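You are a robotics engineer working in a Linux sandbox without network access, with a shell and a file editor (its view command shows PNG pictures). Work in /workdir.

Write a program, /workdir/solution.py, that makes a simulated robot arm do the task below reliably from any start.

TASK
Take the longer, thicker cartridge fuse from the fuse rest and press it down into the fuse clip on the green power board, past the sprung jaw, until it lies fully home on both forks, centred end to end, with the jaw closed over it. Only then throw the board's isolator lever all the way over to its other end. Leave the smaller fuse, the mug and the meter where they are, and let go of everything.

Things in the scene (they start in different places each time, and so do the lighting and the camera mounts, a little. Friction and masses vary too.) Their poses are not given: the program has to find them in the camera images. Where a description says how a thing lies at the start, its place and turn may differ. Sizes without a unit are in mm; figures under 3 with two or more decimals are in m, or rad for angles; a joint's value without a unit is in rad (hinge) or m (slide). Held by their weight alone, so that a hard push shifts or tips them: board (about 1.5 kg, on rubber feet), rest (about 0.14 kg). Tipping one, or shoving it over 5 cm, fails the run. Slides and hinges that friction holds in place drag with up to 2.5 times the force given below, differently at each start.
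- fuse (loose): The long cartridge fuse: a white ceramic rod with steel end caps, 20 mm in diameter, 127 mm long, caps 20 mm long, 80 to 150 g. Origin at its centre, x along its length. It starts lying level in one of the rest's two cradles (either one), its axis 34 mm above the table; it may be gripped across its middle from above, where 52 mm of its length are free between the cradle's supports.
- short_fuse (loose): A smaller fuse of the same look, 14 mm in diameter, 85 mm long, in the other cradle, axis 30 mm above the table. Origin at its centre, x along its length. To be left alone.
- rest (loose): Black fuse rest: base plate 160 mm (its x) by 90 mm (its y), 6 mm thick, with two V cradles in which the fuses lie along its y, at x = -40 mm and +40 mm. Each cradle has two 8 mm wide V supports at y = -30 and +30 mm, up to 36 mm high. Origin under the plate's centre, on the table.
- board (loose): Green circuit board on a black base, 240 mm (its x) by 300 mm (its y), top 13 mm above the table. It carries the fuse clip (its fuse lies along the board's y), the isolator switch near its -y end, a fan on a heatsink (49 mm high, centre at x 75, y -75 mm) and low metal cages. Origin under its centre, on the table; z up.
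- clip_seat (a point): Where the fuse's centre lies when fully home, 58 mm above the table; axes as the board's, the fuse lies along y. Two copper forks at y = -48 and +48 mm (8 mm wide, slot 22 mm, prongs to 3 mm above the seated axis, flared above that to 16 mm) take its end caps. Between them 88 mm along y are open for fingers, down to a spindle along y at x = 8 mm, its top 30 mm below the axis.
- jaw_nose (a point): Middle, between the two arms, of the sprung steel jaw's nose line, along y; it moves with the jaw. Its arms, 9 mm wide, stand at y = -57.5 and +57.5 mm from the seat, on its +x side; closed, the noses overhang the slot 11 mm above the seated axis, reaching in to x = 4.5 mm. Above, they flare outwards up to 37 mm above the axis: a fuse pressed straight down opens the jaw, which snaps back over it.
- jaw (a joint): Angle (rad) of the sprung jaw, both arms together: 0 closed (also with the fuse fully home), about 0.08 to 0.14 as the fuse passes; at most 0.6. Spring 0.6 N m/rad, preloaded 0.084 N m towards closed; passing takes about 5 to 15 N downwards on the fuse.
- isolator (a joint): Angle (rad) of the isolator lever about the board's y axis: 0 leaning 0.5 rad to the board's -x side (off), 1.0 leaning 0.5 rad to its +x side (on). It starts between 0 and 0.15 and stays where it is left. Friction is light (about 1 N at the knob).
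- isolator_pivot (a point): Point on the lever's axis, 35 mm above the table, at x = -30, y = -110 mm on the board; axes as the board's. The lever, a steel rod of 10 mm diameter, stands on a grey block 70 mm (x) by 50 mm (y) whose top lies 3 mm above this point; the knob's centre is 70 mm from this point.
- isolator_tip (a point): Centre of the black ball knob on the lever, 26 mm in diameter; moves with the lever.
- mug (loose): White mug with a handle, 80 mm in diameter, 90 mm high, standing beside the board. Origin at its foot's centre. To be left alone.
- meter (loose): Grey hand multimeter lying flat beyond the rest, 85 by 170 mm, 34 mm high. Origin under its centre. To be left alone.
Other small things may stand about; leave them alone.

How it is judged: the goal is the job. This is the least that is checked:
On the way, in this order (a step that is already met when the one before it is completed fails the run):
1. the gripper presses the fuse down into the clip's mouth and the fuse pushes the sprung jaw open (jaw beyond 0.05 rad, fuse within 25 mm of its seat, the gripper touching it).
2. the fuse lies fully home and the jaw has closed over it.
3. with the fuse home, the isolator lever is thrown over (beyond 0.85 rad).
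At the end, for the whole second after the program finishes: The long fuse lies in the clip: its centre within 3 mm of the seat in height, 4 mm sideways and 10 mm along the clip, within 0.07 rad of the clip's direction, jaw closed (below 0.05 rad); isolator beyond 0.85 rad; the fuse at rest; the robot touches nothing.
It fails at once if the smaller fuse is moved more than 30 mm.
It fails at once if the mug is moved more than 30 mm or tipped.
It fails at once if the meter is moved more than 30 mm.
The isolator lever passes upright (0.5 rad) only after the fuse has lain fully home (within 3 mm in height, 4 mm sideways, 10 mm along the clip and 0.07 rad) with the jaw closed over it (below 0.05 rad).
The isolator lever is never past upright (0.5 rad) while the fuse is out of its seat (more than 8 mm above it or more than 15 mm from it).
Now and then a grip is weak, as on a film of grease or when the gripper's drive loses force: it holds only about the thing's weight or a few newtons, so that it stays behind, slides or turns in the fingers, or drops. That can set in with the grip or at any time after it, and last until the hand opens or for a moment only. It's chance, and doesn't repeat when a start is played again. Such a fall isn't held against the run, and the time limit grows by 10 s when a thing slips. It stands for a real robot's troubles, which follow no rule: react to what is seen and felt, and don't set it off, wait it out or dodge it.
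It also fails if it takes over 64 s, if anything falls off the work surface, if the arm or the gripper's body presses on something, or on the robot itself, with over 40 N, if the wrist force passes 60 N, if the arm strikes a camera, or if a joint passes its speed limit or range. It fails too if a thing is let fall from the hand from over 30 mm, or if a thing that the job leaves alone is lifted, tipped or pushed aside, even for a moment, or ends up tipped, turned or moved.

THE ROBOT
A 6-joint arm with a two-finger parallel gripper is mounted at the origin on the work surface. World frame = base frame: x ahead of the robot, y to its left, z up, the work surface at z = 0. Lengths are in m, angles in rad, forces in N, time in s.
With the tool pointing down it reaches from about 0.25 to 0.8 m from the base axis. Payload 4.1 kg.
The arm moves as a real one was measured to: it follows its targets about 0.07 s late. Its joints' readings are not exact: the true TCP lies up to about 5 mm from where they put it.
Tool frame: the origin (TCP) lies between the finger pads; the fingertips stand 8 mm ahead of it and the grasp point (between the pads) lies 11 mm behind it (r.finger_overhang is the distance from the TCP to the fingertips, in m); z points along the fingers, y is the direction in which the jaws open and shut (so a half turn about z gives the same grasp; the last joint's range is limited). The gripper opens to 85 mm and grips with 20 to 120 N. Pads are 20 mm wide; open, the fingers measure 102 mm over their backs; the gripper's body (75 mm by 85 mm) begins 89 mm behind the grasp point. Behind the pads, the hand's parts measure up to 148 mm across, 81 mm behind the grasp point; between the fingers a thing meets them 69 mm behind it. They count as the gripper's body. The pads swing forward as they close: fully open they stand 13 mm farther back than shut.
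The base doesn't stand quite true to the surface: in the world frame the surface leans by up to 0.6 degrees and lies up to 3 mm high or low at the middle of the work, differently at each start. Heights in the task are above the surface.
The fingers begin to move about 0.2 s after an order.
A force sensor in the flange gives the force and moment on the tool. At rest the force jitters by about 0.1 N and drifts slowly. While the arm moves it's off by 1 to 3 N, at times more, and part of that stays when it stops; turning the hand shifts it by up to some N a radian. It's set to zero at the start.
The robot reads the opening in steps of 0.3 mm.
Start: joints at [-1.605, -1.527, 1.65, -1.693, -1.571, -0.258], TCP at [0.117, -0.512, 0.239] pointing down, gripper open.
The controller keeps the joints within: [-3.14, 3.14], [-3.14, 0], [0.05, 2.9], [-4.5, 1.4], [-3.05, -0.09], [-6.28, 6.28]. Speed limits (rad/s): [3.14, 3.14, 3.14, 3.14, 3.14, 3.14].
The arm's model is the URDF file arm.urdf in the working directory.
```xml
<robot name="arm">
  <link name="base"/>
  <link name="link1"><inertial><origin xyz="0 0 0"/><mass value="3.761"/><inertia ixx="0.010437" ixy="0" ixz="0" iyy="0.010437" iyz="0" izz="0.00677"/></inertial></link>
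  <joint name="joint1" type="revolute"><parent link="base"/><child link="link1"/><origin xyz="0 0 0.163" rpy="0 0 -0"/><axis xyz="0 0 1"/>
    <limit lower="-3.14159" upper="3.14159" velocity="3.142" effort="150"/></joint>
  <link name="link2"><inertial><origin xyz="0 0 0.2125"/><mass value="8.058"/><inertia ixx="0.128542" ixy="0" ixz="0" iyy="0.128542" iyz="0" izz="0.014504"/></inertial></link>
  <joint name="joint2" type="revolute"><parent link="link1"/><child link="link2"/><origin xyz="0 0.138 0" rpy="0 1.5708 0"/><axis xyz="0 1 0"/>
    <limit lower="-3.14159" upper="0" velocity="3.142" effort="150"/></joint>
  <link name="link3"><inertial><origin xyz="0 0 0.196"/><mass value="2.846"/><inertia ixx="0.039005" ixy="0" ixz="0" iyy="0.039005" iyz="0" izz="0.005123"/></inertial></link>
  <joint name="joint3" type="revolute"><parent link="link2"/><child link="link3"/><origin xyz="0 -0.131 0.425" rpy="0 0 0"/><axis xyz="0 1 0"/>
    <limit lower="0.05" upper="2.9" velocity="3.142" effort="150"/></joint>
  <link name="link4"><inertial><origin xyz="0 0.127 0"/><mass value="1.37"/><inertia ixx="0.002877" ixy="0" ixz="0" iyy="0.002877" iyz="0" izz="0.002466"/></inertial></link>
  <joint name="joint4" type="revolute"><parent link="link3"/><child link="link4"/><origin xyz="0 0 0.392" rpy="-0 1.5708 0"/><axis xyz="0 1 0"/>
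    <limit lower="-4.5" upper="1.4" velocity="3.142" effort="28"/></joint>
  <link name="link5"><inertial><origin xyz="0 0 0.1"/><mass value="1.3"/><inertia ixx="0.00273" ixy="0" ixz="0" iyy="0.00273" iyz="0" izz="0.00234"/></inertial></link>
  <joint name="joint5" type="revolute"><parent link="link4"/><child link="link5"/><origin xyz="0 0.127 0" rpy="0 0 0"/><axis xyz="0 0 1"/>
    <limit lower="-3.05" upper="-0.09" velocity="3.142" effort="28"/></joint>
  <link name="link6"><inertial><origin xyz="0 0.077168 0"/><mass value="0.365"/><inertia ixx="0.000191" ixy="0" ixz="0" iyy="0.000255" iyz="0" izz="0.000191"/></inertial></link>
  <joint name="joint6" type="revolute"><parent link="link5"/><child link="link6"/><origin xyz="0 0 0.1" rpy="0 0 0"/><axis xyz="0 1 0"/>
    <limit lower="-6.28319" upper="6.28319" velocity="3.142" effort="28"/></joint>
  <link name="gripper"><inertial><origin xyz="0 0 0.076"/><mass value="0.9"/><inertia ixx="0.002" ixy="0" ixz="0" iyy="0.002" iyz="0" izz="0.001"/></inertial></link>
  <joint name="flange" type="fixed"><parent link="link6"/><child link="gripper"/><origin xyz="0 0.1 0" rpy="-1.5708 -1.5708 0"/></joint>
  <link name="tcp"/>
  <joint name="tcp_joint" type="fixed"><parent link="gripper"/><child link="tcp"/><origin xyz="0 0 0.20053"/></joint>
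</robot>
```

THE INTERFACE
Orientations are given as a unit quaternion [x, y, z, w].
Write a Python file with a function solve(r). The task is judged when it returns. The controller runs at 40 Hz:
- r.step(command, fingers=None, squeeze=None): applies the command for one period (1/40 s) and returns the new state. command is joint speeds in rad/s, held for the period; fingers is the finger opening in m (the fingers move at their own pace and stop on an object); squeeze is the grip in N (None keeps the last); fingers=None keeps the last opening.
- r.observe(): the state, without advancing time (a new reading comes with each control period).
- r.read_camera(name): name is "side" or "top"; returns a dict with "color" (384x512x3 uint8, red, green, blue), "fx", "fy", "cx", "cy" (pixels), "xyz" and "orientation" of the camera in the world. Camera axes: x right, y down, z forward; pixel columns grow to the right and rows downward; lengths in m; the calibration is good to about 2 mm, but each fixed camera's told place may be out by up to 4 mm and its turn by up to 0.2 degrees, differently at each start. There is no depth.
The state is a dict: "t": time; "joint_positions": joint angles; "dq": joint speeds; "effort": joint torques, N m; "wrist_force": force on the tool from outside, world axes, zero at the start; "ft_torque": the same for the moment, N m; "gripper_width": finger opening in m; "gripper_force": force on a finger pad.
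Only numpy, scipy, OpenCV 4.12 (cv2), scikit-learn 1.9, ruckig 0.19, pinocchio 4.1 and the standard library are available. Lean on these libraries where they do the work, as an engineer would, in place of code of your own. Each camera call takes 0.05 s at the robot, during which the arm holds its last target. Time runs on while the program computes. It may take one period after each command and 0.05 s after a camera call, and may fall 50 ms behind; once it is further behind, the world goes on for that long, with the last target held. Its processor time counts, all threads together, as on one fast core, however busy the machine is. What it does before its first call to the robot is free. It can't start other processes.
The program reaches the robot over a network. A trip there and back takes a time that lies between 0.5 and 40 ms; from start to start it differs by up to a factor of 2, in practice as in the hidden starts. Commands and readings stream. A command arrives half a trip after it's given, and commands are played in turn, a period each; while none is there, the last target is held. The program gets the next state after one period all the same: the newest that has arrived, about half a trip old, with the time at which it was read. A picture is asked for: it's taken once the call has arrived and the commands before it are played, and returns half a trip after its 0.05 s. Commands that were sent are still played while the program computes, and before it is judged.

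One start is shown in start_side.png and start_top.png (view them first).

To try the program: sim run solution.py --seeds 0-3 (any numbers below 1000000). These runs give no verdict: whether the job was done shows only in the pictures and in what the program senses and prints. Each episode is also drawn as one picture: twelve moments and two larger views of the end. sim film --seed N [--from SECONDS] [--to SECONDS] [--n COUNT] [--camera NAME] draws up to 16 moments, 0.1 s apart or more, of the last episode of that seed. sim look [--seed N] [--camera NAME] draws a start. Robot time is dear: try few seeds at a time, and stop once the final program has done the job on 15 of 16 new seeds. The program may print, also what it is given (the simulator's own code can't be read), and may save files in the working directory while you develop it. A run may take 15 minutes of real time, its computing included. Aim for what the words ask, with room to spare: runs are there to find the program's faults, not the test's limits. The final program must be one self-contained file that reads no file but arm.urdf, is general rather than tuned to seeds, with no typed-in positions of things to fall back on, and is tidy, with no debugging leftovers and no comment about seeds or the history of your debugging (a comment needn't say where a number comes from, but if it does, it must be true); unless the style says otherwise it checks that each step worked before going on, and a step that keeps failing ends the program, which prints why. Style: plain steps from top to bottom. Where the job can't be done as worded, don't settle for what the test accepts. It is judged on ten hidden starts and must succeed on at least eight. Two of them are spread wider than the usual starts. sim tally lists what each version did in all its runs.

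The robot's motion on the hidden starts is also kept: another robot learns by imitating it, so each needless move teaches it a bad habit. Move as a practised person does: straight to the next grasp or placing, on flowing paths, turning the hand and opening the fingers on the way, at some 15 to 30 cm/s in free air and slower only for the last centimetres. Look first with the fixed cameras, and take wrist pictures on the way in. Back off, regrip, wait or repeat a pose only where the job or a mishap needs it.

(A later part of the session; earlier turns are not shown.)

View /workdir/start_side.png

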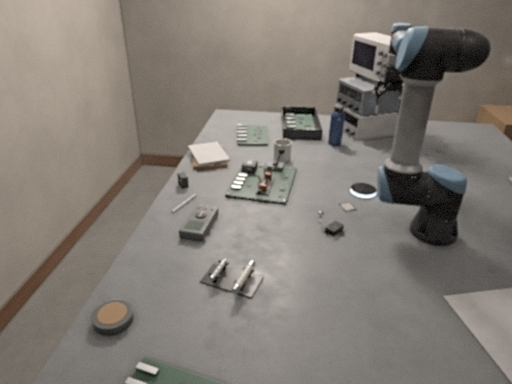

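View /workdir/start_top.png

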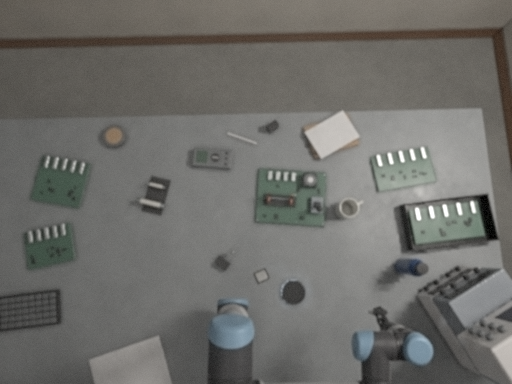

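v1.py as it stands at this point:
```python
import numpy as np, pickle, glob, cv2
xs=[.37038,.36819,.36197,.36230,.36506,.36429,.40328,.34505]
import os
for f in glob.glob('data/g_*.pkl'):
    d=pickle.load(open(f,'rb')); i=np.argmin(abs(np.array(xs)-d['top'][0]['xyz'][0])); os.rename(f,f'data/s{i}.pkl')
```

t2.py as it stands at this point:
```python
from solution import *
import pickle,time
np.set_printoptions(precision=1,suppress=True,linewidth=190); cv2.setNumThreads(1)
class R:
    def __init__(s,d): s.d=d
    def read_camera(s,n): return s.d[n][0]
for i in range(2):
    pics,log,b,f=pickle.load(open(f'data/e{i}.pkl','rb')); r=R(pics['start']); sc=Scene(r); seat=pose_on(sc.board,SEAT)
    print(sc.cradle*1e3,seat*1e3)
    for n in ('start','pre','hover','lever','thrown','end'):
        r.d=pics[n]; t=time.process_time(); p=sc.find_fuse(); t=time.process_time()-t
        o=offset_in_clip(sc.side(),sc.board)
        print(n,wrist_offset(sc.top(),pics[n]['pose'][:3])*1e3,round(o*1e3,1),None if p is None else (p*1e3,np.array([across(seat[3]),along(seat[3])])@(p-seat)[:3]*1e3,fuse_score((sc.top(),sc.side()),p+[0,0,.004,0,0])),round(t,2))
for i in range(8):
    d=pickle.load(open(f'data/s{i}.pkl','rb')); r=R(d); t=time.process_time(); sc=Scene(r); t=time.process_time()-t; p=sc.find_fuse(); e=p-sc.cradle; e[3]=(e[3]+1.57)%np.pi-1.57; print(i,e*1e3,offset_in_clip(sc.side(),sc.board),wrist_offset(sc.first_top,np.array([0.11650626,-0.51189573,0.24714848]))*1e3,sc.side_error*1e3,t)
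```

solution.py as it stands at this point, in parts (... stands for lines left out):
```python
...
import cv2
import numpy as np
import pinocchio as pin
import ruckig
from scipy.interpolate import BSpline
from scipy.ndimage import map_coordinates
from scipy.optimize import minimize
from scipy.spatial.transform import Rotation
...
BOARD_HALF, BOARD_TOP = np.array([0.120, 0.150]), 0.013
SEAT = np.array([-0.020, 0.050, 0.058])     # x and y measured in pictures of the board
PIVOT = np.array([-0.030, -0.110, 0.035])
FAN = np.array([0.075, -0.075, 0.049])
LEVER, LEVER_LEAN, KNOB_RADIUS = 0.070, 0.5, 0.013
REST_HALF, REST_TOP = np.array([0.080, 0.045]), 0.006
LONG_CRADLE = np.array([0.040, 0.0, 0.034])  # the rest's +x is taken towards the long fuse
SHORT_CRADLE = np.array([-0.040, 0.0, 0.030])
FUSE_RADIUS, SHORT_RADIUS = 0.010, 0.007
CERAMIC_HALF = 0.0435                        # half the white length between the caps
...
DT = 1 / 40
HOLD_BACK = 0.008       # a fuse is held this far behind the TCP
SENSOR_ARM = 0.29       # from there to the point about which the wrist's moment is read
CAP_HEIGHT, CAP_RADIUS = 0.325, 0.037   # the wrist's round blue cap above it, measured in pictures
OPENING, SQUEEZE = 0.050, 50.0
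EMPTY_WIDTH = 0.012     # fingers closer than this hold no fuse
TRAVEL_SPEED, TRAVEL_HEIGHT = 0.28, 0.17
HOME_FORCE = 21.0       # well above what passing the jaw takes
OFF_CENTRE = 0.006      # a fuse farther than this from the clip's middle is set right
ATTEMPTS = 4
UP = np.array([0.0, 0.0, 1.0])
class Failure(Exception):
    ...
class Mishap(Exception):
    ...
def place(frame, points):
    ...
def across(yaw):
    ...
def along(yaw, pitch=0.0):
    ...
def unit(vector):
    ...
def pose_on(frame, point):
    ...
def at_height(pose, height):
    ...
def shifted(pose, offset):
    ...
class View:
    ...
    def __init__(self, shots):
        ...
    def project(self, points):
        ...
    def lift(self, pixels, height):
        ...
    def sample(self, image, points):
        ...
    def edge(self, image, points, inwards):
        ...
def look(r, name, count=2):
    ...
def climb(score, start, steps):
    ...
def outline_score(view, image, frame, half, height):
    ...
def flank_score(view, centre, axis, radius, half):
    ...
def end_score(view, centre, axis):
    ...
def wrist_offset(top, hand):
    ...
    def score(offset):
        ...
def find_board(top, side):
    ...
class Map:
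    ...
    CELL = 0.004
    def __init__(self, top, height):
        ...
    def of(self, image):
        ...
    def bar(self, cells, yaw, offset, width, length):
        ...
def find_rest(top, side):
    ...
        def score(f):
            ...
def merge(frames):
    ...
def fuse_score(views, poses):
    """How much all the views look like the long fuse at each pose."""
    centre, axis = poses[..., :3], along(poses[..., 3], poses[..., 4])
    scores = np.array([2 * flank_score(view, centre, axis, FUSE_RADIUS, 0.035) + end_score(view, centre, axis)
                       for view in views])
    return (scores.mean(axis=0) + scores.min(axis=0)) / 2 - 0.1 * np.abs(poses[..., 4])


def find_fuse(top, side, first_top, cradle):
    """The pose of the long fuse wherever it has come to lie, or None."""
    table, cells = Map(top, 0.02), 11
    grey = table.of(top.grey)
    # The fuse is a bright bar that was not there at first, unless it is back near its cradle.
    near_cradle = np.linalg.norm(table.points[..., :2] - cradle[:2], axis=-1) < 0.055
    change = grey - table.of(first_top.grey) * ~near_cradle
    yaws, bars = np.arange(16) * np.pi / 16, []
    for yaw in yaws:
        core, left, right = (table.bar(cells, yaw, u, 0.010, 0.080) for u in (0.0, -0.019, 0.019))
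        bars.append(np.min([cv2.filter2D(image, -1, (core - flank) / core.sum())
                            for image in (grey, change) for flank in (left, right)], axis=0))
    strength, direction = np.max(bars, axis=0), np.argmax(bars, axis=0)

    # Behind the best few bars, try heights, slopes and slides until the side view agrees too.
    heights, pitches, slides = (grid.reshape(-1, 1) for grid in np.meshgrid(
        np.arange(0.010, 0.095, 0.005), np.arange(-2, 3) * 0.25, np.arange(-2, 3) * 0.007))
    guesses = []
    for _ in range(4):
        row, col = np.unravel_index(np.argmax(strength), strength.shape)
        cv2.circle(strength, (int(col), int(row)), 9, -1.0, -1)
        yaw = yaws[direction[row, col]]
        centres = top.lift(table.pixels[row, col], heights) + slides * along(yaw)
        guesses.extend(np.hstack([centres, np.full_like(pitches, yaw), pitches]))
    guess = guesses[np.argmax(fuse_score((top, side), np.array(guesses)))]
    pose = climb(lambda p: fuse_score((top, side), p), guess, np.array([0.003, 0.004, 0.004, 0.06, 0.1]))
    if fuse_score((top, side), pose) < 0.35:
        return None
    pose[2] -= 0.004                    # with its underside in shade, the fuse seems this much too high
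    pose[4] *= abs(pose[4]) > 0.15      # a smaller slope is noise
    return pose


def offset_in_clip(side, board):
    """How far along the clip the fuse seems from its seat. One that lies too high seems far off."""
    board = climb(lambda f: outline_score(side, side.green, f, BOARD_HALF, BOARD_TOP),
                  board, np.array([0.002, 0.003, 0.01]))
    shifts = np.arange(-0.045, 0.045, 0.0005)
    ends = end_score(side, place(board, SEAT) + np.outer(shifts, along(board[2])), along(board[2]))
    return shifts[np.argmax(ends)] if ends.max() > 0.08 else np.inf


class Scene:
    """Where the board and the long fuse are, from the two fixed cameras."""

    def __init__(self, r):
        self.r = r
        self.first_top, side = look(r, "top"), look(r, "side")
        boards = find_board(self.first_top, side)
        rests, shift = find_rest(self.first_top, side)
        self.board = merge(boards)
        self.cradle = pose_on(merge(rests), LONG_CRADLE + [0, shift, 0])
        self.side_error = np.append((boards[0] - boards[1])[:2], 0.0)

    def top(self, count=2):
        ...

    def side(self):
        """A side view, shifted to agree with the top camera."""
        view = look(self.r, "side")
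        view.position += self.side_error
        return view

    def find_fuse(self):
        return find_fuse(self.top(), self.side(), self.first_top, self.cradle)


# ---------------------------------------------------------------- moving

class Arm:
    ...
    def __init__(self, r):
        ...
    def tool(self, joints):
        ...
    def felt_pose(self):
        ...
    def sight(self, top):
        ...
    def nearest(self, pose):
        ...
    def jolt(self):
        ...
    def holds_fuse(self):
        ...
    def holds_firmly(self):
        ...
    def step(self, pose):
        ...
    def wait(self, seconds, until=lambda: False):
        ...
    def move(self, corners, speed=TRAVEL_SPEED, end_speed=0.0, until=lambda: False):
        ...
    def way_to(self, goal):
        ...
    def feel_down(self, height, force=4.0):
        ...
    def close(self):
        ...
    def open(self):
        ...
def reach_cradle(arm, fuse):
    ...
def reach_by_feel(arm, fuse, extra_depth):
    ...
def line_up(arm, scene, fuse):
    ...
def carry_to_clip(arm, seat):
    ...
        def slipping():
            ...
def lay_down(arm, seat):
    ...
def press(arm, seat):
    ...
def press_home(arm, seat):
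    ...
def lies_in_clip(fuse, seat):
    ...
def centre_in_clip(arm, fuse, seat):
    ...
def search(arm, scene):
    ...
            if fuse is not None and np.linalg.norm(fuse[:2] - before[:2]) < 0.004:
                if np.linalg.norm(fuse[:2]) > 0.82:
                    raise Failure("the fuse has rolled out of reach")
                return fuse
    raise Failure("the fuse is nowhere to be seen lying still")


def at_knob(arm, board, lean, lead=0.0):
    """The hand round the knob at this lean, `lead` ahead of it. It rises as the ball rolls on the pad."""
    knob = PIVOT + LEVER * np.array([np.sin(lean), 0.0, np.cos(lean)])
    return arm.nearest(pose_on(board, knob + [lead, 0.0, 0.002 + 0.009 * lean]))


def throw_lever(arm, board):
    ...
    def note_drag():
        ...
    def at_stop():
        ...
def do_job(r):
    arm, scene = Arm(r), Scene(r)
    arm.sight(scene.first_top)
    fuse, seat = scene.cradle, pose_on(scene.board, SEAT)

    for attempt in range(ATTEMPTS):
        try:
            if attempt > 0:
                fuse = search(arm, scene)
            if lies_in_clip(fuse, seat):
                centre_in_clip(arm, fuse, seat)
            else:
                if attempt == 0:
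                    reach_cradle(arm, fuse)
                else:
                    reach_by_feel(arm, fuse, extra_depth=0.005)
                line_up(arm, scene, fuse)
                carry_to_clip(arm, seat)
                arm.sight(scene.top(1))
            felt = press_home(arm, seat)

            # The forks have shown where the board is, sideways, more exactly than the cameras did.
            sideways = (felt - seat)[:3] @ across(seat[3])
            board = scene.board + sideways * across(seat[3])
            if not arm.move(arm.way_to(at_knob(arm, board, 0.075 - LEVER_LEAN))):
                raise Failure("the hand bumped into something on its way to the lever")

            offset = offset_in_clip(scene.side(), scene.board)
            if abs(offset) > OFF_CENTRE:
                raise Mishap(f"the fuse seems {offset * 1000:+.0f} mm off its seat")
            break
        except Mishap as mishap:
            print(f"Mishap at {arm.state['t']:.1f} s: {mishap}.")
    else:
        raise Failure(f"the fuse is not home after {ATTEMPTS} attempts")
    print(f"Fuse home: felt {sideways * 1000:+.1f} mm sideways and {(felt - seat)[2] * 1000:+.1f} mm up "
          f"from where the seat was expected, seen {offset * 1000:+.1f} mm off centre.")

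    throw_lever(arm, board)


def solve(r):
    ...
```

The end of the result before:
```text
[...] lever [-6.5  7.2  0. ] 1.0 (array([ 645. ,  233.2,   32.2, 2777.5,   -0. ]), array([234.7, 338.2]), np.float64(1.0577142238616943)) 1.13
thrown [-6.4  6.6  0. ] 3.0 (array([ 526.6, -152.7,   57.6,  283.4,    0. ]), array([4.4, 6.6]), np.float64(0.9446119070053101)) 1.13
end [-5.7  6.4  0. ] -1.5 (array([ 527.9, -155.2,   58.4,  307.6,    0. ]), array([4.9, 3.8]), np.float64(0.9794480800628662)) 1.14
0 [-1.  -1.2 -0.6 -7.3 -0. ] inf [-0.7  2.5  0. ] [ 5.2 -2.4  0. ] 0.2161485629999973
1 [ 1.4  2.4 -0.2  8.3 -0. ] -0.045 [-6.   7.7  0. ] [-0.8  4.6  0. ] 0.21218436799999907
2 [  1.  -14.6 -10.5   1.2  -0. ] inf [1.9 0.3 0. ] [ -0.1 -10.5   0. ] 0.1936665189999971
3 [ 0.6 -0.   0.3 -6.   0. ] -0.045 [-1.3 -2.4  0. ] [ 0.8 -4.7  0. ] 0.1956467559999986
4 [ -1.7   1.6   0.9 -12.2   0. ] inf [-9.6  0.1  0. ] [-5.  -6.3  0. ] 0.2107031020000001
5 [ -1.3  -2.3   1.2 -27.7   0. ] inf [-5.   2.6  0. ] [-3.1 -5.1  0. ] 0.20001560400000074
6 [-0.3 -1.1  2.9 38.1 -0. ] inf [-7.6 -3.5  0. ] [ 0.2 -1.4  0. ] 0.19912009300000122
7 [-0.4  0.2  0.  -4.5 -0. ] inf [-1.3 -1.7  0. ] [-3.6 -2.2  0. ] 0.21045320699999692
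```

```bash
cd /workdir; cat > ed.py <<'E'
s=open('solution.py').read()
def rep(a,b):
    global s
    assert s.count(a)>=1,a
    s=s.replace(a,b)
def between(a,b,new):
    global s
    i=s.index(a); j=s.index(b,i); s=s[:i]+new+s[j:]
def save(): open('solution.py','w').write(s)
E
python - <<'E'
from ed import *
between("    scores = np.array([2 * flank","def find_fuse",'''    cues = [cue for view in views for cue in (flank_score(view, centre, axis, FUSE_RADIUS, 0.035),
                                              end_score(view, centre, axis))]
    return np.exp(np.log(np.maximum(cues, 0.01)).mean(axis=0) - 0.2 * np.abs(poses[..., 4]))


''')
rep('"""How much all the views look like the long fuse at each pose."""','"""How much the views look like the long fuse at each pose: flanks and ends must show in all."""')
rep("def find_fuse(top, side, first_top, cradle):","def find_fuse(top, side, first_top, cradle, short_fuse):")
rep("np.argmax(bars, axis=0)\n","np.argmax(bars, axis=0)\n    strength[np.linalg.norm(table.points[..., :2] - short_fuse[:2], axis=-1) < 0.045] = -1.0\n")
rep("self.first_top, self.cradle)","self.first_top, self.cradle, self.short_fuse)")
rep("        self.side_error =","        self.short_fuse = place(merge(rests), SHORT_CRADLE)\n        self.side_error =")
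rep("pose) < 0.35","pose) < 0.08")
save()
E
python t2.py; python -m cProfile -s tottime t2.py | grep -A14 tottime
```

```text
[626.7 327.9  34.  118.3   0. ] [ 493.2  -65.3   58.  5944.5    0. ]
start [-0.7  2.5  0. ] inf (array([625. , 327.2,  33.3, 176.5,  -0. ]), array([ -6.2, 414. ]), np.float64(0.3049894584317966)) 1.23
pre [4.  3.2 0. ] inf (array([ 632.9,  206.5,   13.5, 2024.8,  298.6]), array([ 41.5, 302.8]), np.float64(0.2027522955818562)) 1.17
hover [0.3 3.4 0. ] inf (array([ 495. ,  -75.8,   78.6, 2411.2,  371.6]), array([ 5.1, -9.3]), np.float64(0.1736237502889641)) 1.23
lever [-0.2  3.9  0. ] -1.0 (array([ 492.2,  -62. ,   58.1, 2767.7,    0. ]), array([-2. ,  2.9]), np.float64(0.3870736898311639)) 1.2
thrown [0.4 3.1 0. ] -1.5 (array([ 492.3,  -62.1,   57.9, 2771.9,    0. ]), array([-2. ,  2.8]), np.float64(0.3983220946269074)) 1.17
end [0.9 3.1 0. ] -3.0 (array([ 492.4,  -62.2,   57.8, 2770.2,    0. ]), array([-1.8,  2.7]), np.float64(0.39010663987477884)) 1.17
[ 575.6  253.7   34.  2703.6    0. ] [ 524.4 -160.3   58.   309.4    0. ]
start [-6.   7.7  0. ] -45.0 (array([ 577.4,  255.3,   32.3, 2710. ,    0. ]), array([177.1, 379.8]), np.float64(0.45227482830913074)) 1.2
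pre [-5.5  7.   0. ] inf (array([ 580.1,  257.5,   34.8, 2667.7,  271.8]), array([180.2, 381.1]), np.float64(0.32003689957573384)) 1.23
hover [-6.9  7.3  0. ] inf (array([ 648.5,  245.2,   34.6, 2880.6, -228.1]), array([241.7, 348.6]), np.float64(0.29245129466934755)) 1.23
lever [-6.5  7.2  0. ] 1.0 (array([ 521.1, -153.1,   57.3,  328. ,   -0. ]), array([-1.,  8.]), np.float64(0.3452575009527387)) 1.17
thrown [-6.4  6.6  0. ] 3.0 (array([ 524.2, -151.5,   57.3,  332.6,    0. ]), array([2.5, 8.5]), np.float64(0.287779691970866)) 1.14
end [-5.7  6.4  0. ] -1.5 (array([ 524.2, -151.3,   59.3,  384.9,   -0. ]), array([2.6, 8.7]), np.float64(0.30237480455194415)) 1.18
0 [-1.7 -0.7 -0.7 58.2 -0. ] inf [-0.7  2.5  0. ] [ 5.2 -2.4  0. ] 0.21862027499999925
1 [ 1.8  1.6 -1.7  6.5  0. ] -0.045 [-6.   7.7  0. ] [-0.8  4.6  0. ] 0.21730711400000047
2 [  1.4 -15.6 -11.6  -8.4  -0. ] inf [1.9 0.3 0. ] [ -0.1 -10.5   0. ] 0.1834166030000013
3 [ 0.2 -0.3  1.  -5.1  0. ] -0.045 [-1.3 -2.4  0. ] [ 0.8 -4.7  0. ] 0.19259283800000304
4 [-1.1  1.2  0.6  5.7  0. ] inf [-9.6  0.1  0. ] [-5.  -6.3  0. ] 0.20742890000000003
5 [ -1.4  -1.3   2.5 -48.5   0. ] inf [-5.   2.6  0. ] [-3.1 -5.1  0. ] 0.1969517879999998
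6 [ 1.5  0.3 -2.4  9.9  0. ] inf [-7.6 -3.5  0. ] [ 0.2 -1.4  0. ] 0.19538952299999934
7 [-0.4  0.6  0.5  3.2  0. ] inf [-1.3 -1.7  0. ] [-3.6 -2.2  0. ] 0.21141609200000033
   ncalls  tottime  percall  cumtime  percall filename:lineno(function)
     1280   19.861    0.016   19.861    0.016 {filter2D}
    25064    0.763    0.000    0.763    0.000 solution.py:97(project)
      480    0.625    0.001    0.625    0.001 {matchTemplate}
    56953    0.602    0.000    0.602    0.000 {method 'reduce' of 'numpy.ufunc' objects}
    19148    0.438    0.000    1.339    0.000 numeric.py:1556(cross)
    15138    0.326    0.000    0.326    0.000 {built-in method scipy.ndimage._nd_image.geometric_transform}
   115288    0.317    0.000    0.489    0.000 numeric.py:1420(normalize_axis_tuple)
    22269    0.263    0.000    0.578    0.000 _methods.py:117(_mean)
     9896    0.247    0.000    1.644    0.000 solution.py:110(edge)
      116    0.233    0.002    0.848    0.007 solution.py:84(__init__)
    57586    0.224    0.000    0.810    0.000 numeric.py:1482(moveaxis)
     6790    0.216    0.000    2.310    0.000 solution.py:139(flank_score)
      596    0.195    0.000    0.195    0.000 {GaussianBlur}
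     4626    0.193    0.000    1.443    0.000 solution.py:147(end_score)
```

```bash
cd /workdir; python - <<'E'
from ed import *
rep("    yaws, bars = np","    images = [np.pad(image, cells, mode=\"edge\") for image in (grey, change)]\n    yaws, bars = np")
rep("cv2.filter2D(image, -1, (core - flank) / core.sum())","cv2.matchTemplate(image, (core - flank) / core.sum(), cv2.TM_CCORR)")
rep("for image in (grey, change) for flank","for image in images for flank")
rep("    strength[np.linalg.norm(table.points[..., :2] - short_fuse[:2], axis=-1) < 0.045] = -1.0\n",'''
    def not_short_fuse(points):
        return np.linalg.norm(points[..., :2] - short_fuse[:2], axis=-1) > 0.045

    def score(poses):
        return fuse_score((top, side), poses) * not_short_fuse(poses)

    strength *= not_short_fuse(table.points)
''')
rep("np.argmax(fuse_score((top, side), np.array(guesses)))","np.argmax(score(np.array(guesses)))")
rep("climb(lambda p: fuse_score((top, side), p), guess","climb(score, guess")
rep("if fuse_score((top, side), pose) <","if score(pose) <")
save()
E
cat > t4.py <<'E'
from solution import *
import pickle
np.set_printoptions(precision=1,suppress=True,linewidth=190)
def es(view,centre,axis,A,mode,st):
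    centre, axis = centre[..., None, None, :], axis[..., None, None, :]
    side = unit(np.cross(axis, view.position - centre))
    angles = np.array([-A, 0.0, A])[:, None]
    lines = FUSE_RADIUS * (np.cos(angles) * np.cross(side, axis) + np.sin(angles) * side)
    stations = np.outer(CERAMIC_HALF + np.array([-st[1],-st[0],st[0],st[1]])/1e3, [-1, 1]).reshape(8, 1, 1)
    w = view.sample(view.grey, centre + stations * axis + lines)
    w = w.min(-1) if mode==0 else w.mean(-1) if mode==1 else w[...,::2].mean(-1)-.3*w[...,1]
    return w[..., :4].mean(axis=-1) - w[..., 4:].mean(axis=-1)
C=[]
for i in range(8):
    d=pickle.load(open(f'data/s{i}.pkl','rb')); T,S=View(d['top'][:2]),View(d['side'][:2]); f,sh=find_rest(T,S)
    C.append([(v,place(q,LONG_CRADLE),along(q[2])*np.sign(np.cos(q[2]))) for v,q in zip((T,S),f)])
for i in range(2):
    pics=pickle.load(open(f'data/e{i}.pkl','rb'))[0]
    for n in ('lever','end'):
        T,S=View(pics[n]['top']),View(pics[n]['side']); b=find_board(View(pics['start']['top']),View(pics['start']['side']))
        b=[climb(lambda f: outline_score(v, v.green, f, BOARD_HALF, BOARD_TOP),q,np.array([.002,.003,.01])) for v,q in zip((T,S),b)]
        C.append([(v,place(q,SEAT),along(q[2])) for v,q in zip((T,S),b)])
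sh=np.arange(-.025,.025,.0005)
for st in ((3,7),(2,4)):
 for A in (.6,1.):
  for mode in (0,1,2):
    o=np.array([[sh[es(v,c+np.outer(sh,a),a,A,mode,st).argmax()] for v,c,a in x] for x in C])*1e3
    print(st,A,mode,o[:,0],o[:,1],np.sqrt(((o[:,0]-o[:,1])**2).mean()).round(1))
E
python t4.py
```

```text
(3, 7) 0.6 0 [-6.  -6.5  2.   1.5  1.5  4.5  5.   1.5  5.   4.   8.5  8. ] [-5.  -8.5  0.   2.  -2.   4.   4.  -3.  -1.  -3.   1.  -1.5] 4.8
(3, 7) 0.6 1 [ 16.5  -7.  -15.5   2.    1.    7.5   5.    1.    4.5   3.    8.    8.5] [-4.  -8.   0.   2.  -1.   4.5  4.  -1.  -1.  -2.5  4.5  5. ] 8.0
(3, 7) 0.6 2 [-6.5 -6.5  1.5  2.   2.   7.5  6.   1.5  5.   2.5  8.5  8.5] [-5.  -8.   0.5  1.  -1.5  4.5  3.5 -3.  -1.5 -3.5  2.5  3. ] 4.1
(3, 7) 1.0 0 [ -2.5  -7.    2.5   3.    2.    4.5   4.5   2.5 -18.5   3.    9.    8.5] [ -7.5 -10.   -0.5  -1.5  -4.5   2.5   3.   -4.   -3.5  -5.5   0.   -5. ] 7.7
(3, 7) 1.0 1 [-7.5 -7.   2.5  2.5  2.   6.   6.   2.   4.5  3.   8.5  8.5] [-5.  -9.   0.   0.5 -2.   3.5  2.5 -2.5 -2.  -3.5  1.5  4. ] 4.4
(3, 7) 1.0 2 [-2.5 -6.   3.   4.5  3.   5.5  7.   4.   5.   3.   8.5  8.5] [ -7.5 -11.   -0.5  -2.5  -4.    1.5   2.   -4.   -4.5  -6.   -1.   -5. ] 7.7
(2, 4) 0.6 0 [ -5.   -6.5   2.    1.5   1.    4.    4.    2.  -17.5   3.5   9.    7. ] [-5.  -8.5  0.   1.5 -1.5  4.   4.5 -2.5  0.  -0.5  1.  -2.5] 6.5
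(2, 4) 0.6 1 [ 17.   -7.5 -16.    1.5   1.5 -16.    5.    1.5   4.5   3.5   8.    8.5] [-4.  -8.   0.   1.5 -1.   4.5  4.  -2.   0.  -1.5  3.5  5.5] 10.0
(2, 4) 0.6 2 [-7.  -6.5  1.5  3.   1.5  4.   5.   2.   4.5  3.5  7.5  8. ] [-4.5 -8.5  0.   1.5 -1.   4.5  5.  -2.  -1.  -2.   2.   4. ] 3.5
(2, 4) 1.0 0 [ -3.5  -7.    3.    3.    2.    4.    5.5   2.5 -18.    4.5   9.    7.5] [ -7.  -10.   -1.5  -1.   -3.    1.5   3.5  -5.   -4.   -6.5  -0.5  -4.5] 7.6
(2, 4) 1.0 1 [17.  -7.   2.   2.5  2.   5.   5.5  2.   4.   3.5  8.5  8.5] [-5.  -9.   0.   1.  -2.5  3.5  3.  -3.  -1.5 -3.   1.5  4. ] 7.6
(2, 4) 1.0 2 [ -2.5  -5.5   3.5   4.    2.    4.    6.    3.  -18.    4.    8.    8.5] [ -8.  -10.   -1.5  -3.   -3.5   1.5   1.5  -5.   -4.   -6.5  -0.5  -7.5] 8.6
```

```bash
cd /workdir; cat > t5.py <<'E'
from solution import *
import pickle
rows=[]
for i in range(2):
    pics=pickle.load(open(f'data/e{i}.pkl','rb'))[0]
    for n in ('start','lever','end'):
        T,S=View(pics[n]['top']),View(pics[n]['side']); b=find_board(View(pics['start']['top']),View(pics['start']['side']))
        b=[climb(lambda f: outline_score(v, v.green, f, BOARD_HALF, BOARD_TOP),q,np.array([.002,.003,.01])) for v,q in zip((T,S),b)]
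        row=[]
        for v,q,c in zip((T,S),b,('top','side')):
            Y,X=np.meshgrid(np.arange(-100,100,.25),np.arange(25,-25,-.25))
            uv=v.project(place(q,SEAT+np.stack([X,Y,X*0],-1)/1e3)).astype('f4'); im=cv2.remap(pics[n][c][0]['color'],uv,None,cv2.INTER_CUBIC)
            for y in (-63.5,-48,-43.5,0,43.5,48,63.5): im[:35,int((y+100)/.25)]=(255,255,0)
            row.append(im)
        rows.append(np.hstack(row))
cv2.imwrite('pics/t.png',np.vstack(rows)[...,::-1])
E
python t5.py
```

View /workdir/pics/t.png

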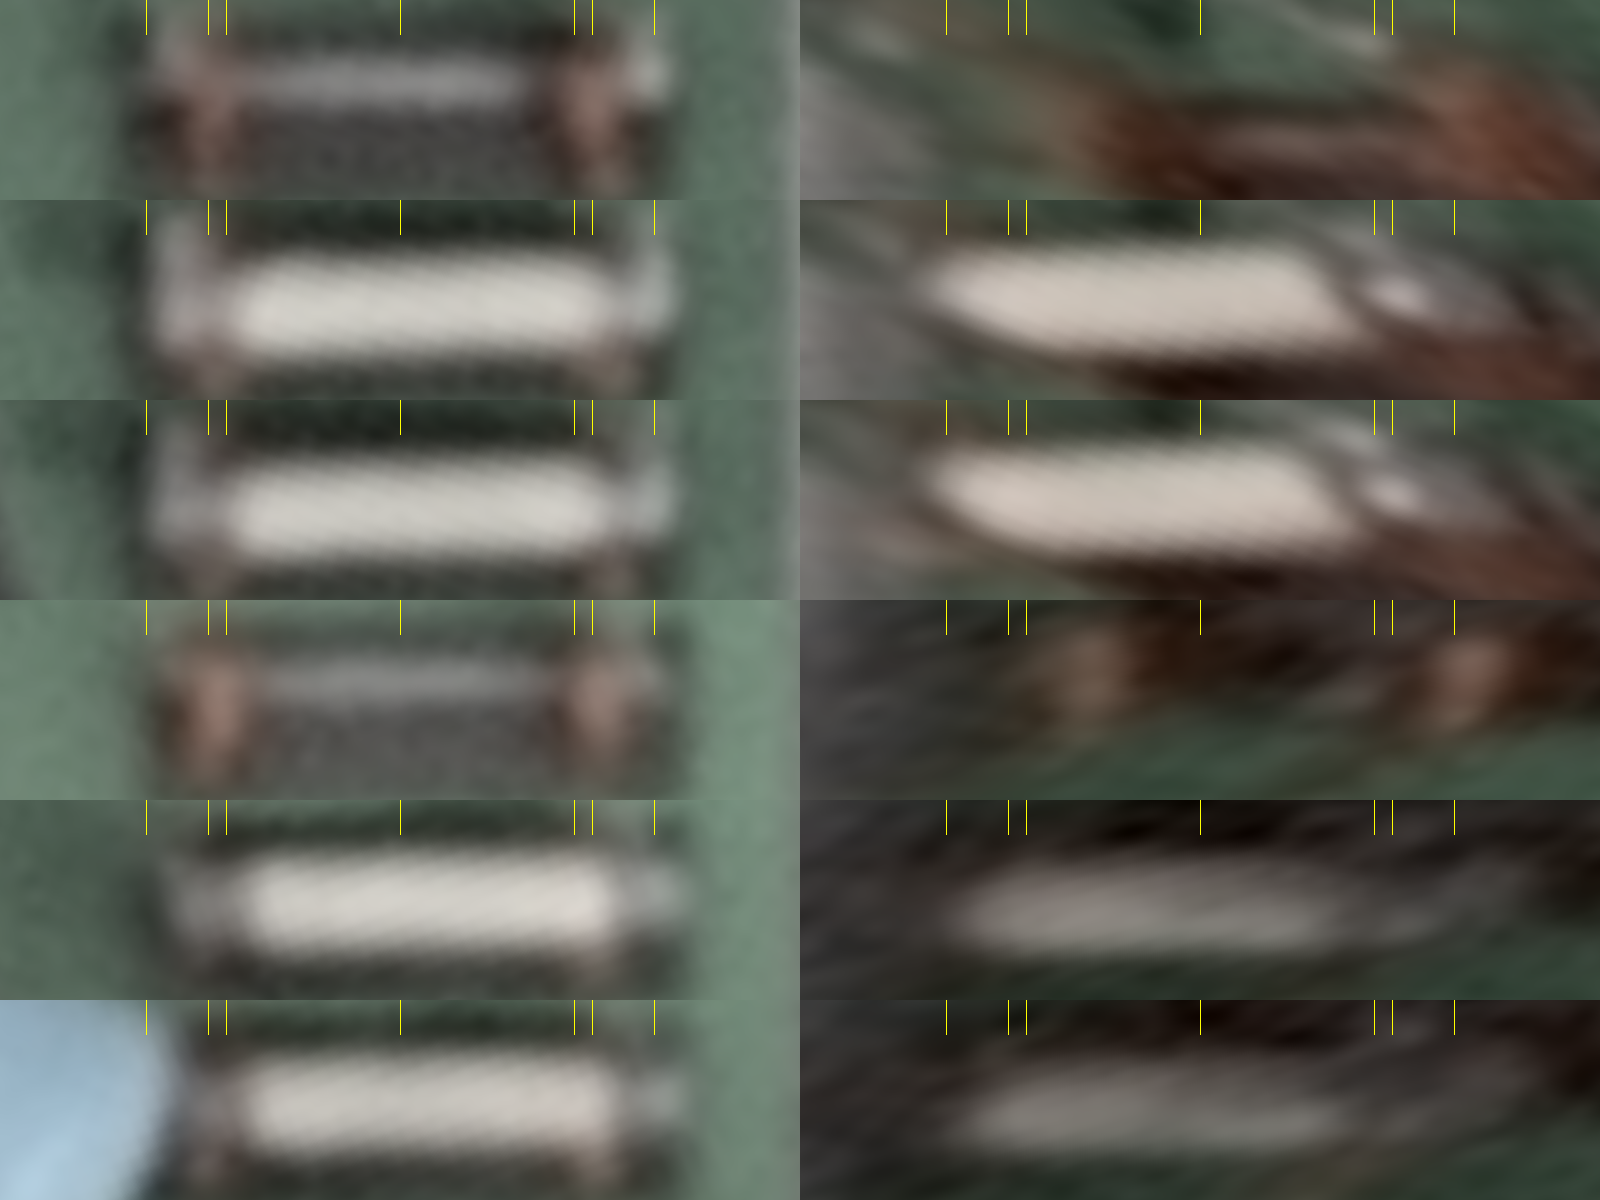

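```bash
cd /workdir; python - <<'E'
from ed import *
between("def offset_in_clip","class Scene",'''def offset_in_clip(view, board):
    """How far along the clip the fuse seems from its seat; infinite if it does not show there."""
    board = climb(lambda f: outline_score(view, view.green, f, BOARD_HALF, BOARD_TOP),
                  board, np.array([0.002, 0.003, 0.01]))
    shifts, axis = np.arange(-0.045, 0.045, 0.0005), along(board[2])
    ends = end_score(view, place(board, SEAT) + np.outer(shifts, axis), axis)
    return shifts[np.argmax(ends)] if ends.max() > 0.08 else np.inf


''')
between("            offset = offset_in_clip(","            break\n",'''            offset = check_seated(scene)
''')
rep("def at_knob(",'''def check_seated(scene):
    """See that the fuse lies down in the clip and in its middle. Returns its offset along the clip."""
    # To the side camera a fuse that lies too high seems twice as far along; a seated one reads 5 mm low.
    from_side = offset_in_clip(scene.side(), scene.board) + 0.005
    from_top = offset_in_clip(scene.top(), scene.board)
    offset = from_top if abs(from_top - from_side) < 0.010 else from_side
    print("dbg",from_top,from_side)
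    if abs(offset) > OFF_CENTRE:
        raise Mishap("the fuse is not seen home in the middle of the clip")
    return offset


def at_knob(''')
save()
E
cat > dev.py <<'E'
import sys, os, pickle, time, traceback, numpy as np
sys.path.insert(0,os.getcwd())
ns={}; exec(compile(open('solution.py').read(),'solution.py','exec'),ns)
class Rec:
    def __init__(s,r): s.r=r; s.log=[]; s.pics=[]; s.finger_overhang=r.finger_overhang; s.hook=None
    def observe(s): return s.r.observe()
    def step(s,c,fingers=None,squeeze=None):
        f=sys._getframe(1); arm=f.f_locals.get('self'); tags=[]
        while f: tags.append(f.f_code.co_name); f=f.f_back
        if s.hook: fingers=s.hook(arm,tags,fingers)
        st=s.r.step(c,fingers=fingers,squeeze=squeeze); s.log.append((tags[1:4],arm.pose.copy(),arm.error.copy(),st)); return st
    def read_camera(s,n):
        p=s.r.read_camera(n); s.pics.append((n,len(s.log),p)); return p
def solve(r,hook=None):
    w=Rec(r); w.hook=hook
    try: ns['solve'](w)
    except Exception: traceback.print_exc(file=sys.stdout)
    for n in ('top','top','side','side'): w.read_camera(n)
    key='%d'%round(w.pics[0][2]['xyz'][0]*1e5); print('key',key)
    pickle.dump((w.log,w.pics),open(f'data/r{key}.pkl','wb'))
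E
sim run dev.py --seeds 1-4
```

```text
seed 1: ran (17.77 s, 0.13 s of it while the program computed)
  peaks (forces smoothed over 0.04 s; joint_speed as a share of its limit): {'wrist_N': 24.13, 'joint_speed': 0.31}
  printed:
    The grip gave way at the lift; gripping again.
    dbg 0.002500000000000044 0.005500000000000042
    Fuse home: felt +0.3 mm sideways and +0.8 mm up from where the seat was expected, seen +2.5 mm off centre.
    Lever thrown; its stop was felt +0.2 mm from where it was expected.
    key 36819
seed 2: ran (16.67 s, 0.12 s of it while the program computed)
  peaks (forces smoothed over 0.04 s; joint_speed as a share of its limit): {'wrist_N': 21.3, 'joint_speed': 0.24}
  printed:
    dbg 0.004000000000000045 0.006000000000000043
    Fuse home: felt +0.7 mm sideways and -2.7 mm up from where the seat was expected, seen +4.0 mm off centre.
    Lever thrown; its stop was felt +0.7 mm from where it was expected.
    key 36197
seed 3: ran (15.31 s, 0.12 s of it while the program computed)
  peaks (forces smoothed over 0.04 s; joint_speed as a share of its limit): {'wrist_N': 23.66, 'joint_speed': 0.43}
  printed:
    dbg 0.005000000000000046 0.006000000000000043
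    Fuse home: felt +1.5 mm sideways and -0.5 mm up from where the seat was expected, seen +5.0 mm off centre.
    Lever thrown; its stop was felt -0.1 mm from where it was expected.
    key 36230
seed 4: ran (15.87 s, 0.11 s of it while the program computed)
  peaks (forces smoothed over 0.04 s; joint_speed as a share of its limit): {'wrist_N': 23.11, 'joint_speed': 0.24}
  printed:
    dbg 0.004000000000000045 -0.0004999999999999631
    Fuse home: felt +0.4 mm sideways and -0.2 mm up from where the seat was expected, seen +4.0 mm off centre.
    Lever thrown; its stop was felt -0.5 mm from where it was expected.
    key 36506
seed 1 drawn, picture: /workdir/pics/film_14_1.png
seed 2 drawn, picture: /workdir/pics/film_14_2.png
seed 3 drawn, picture: /workdir/pics/film_14_3.png
seed 4 drawn, picture: /workdir/pics/film_14_4.png
4 run
```

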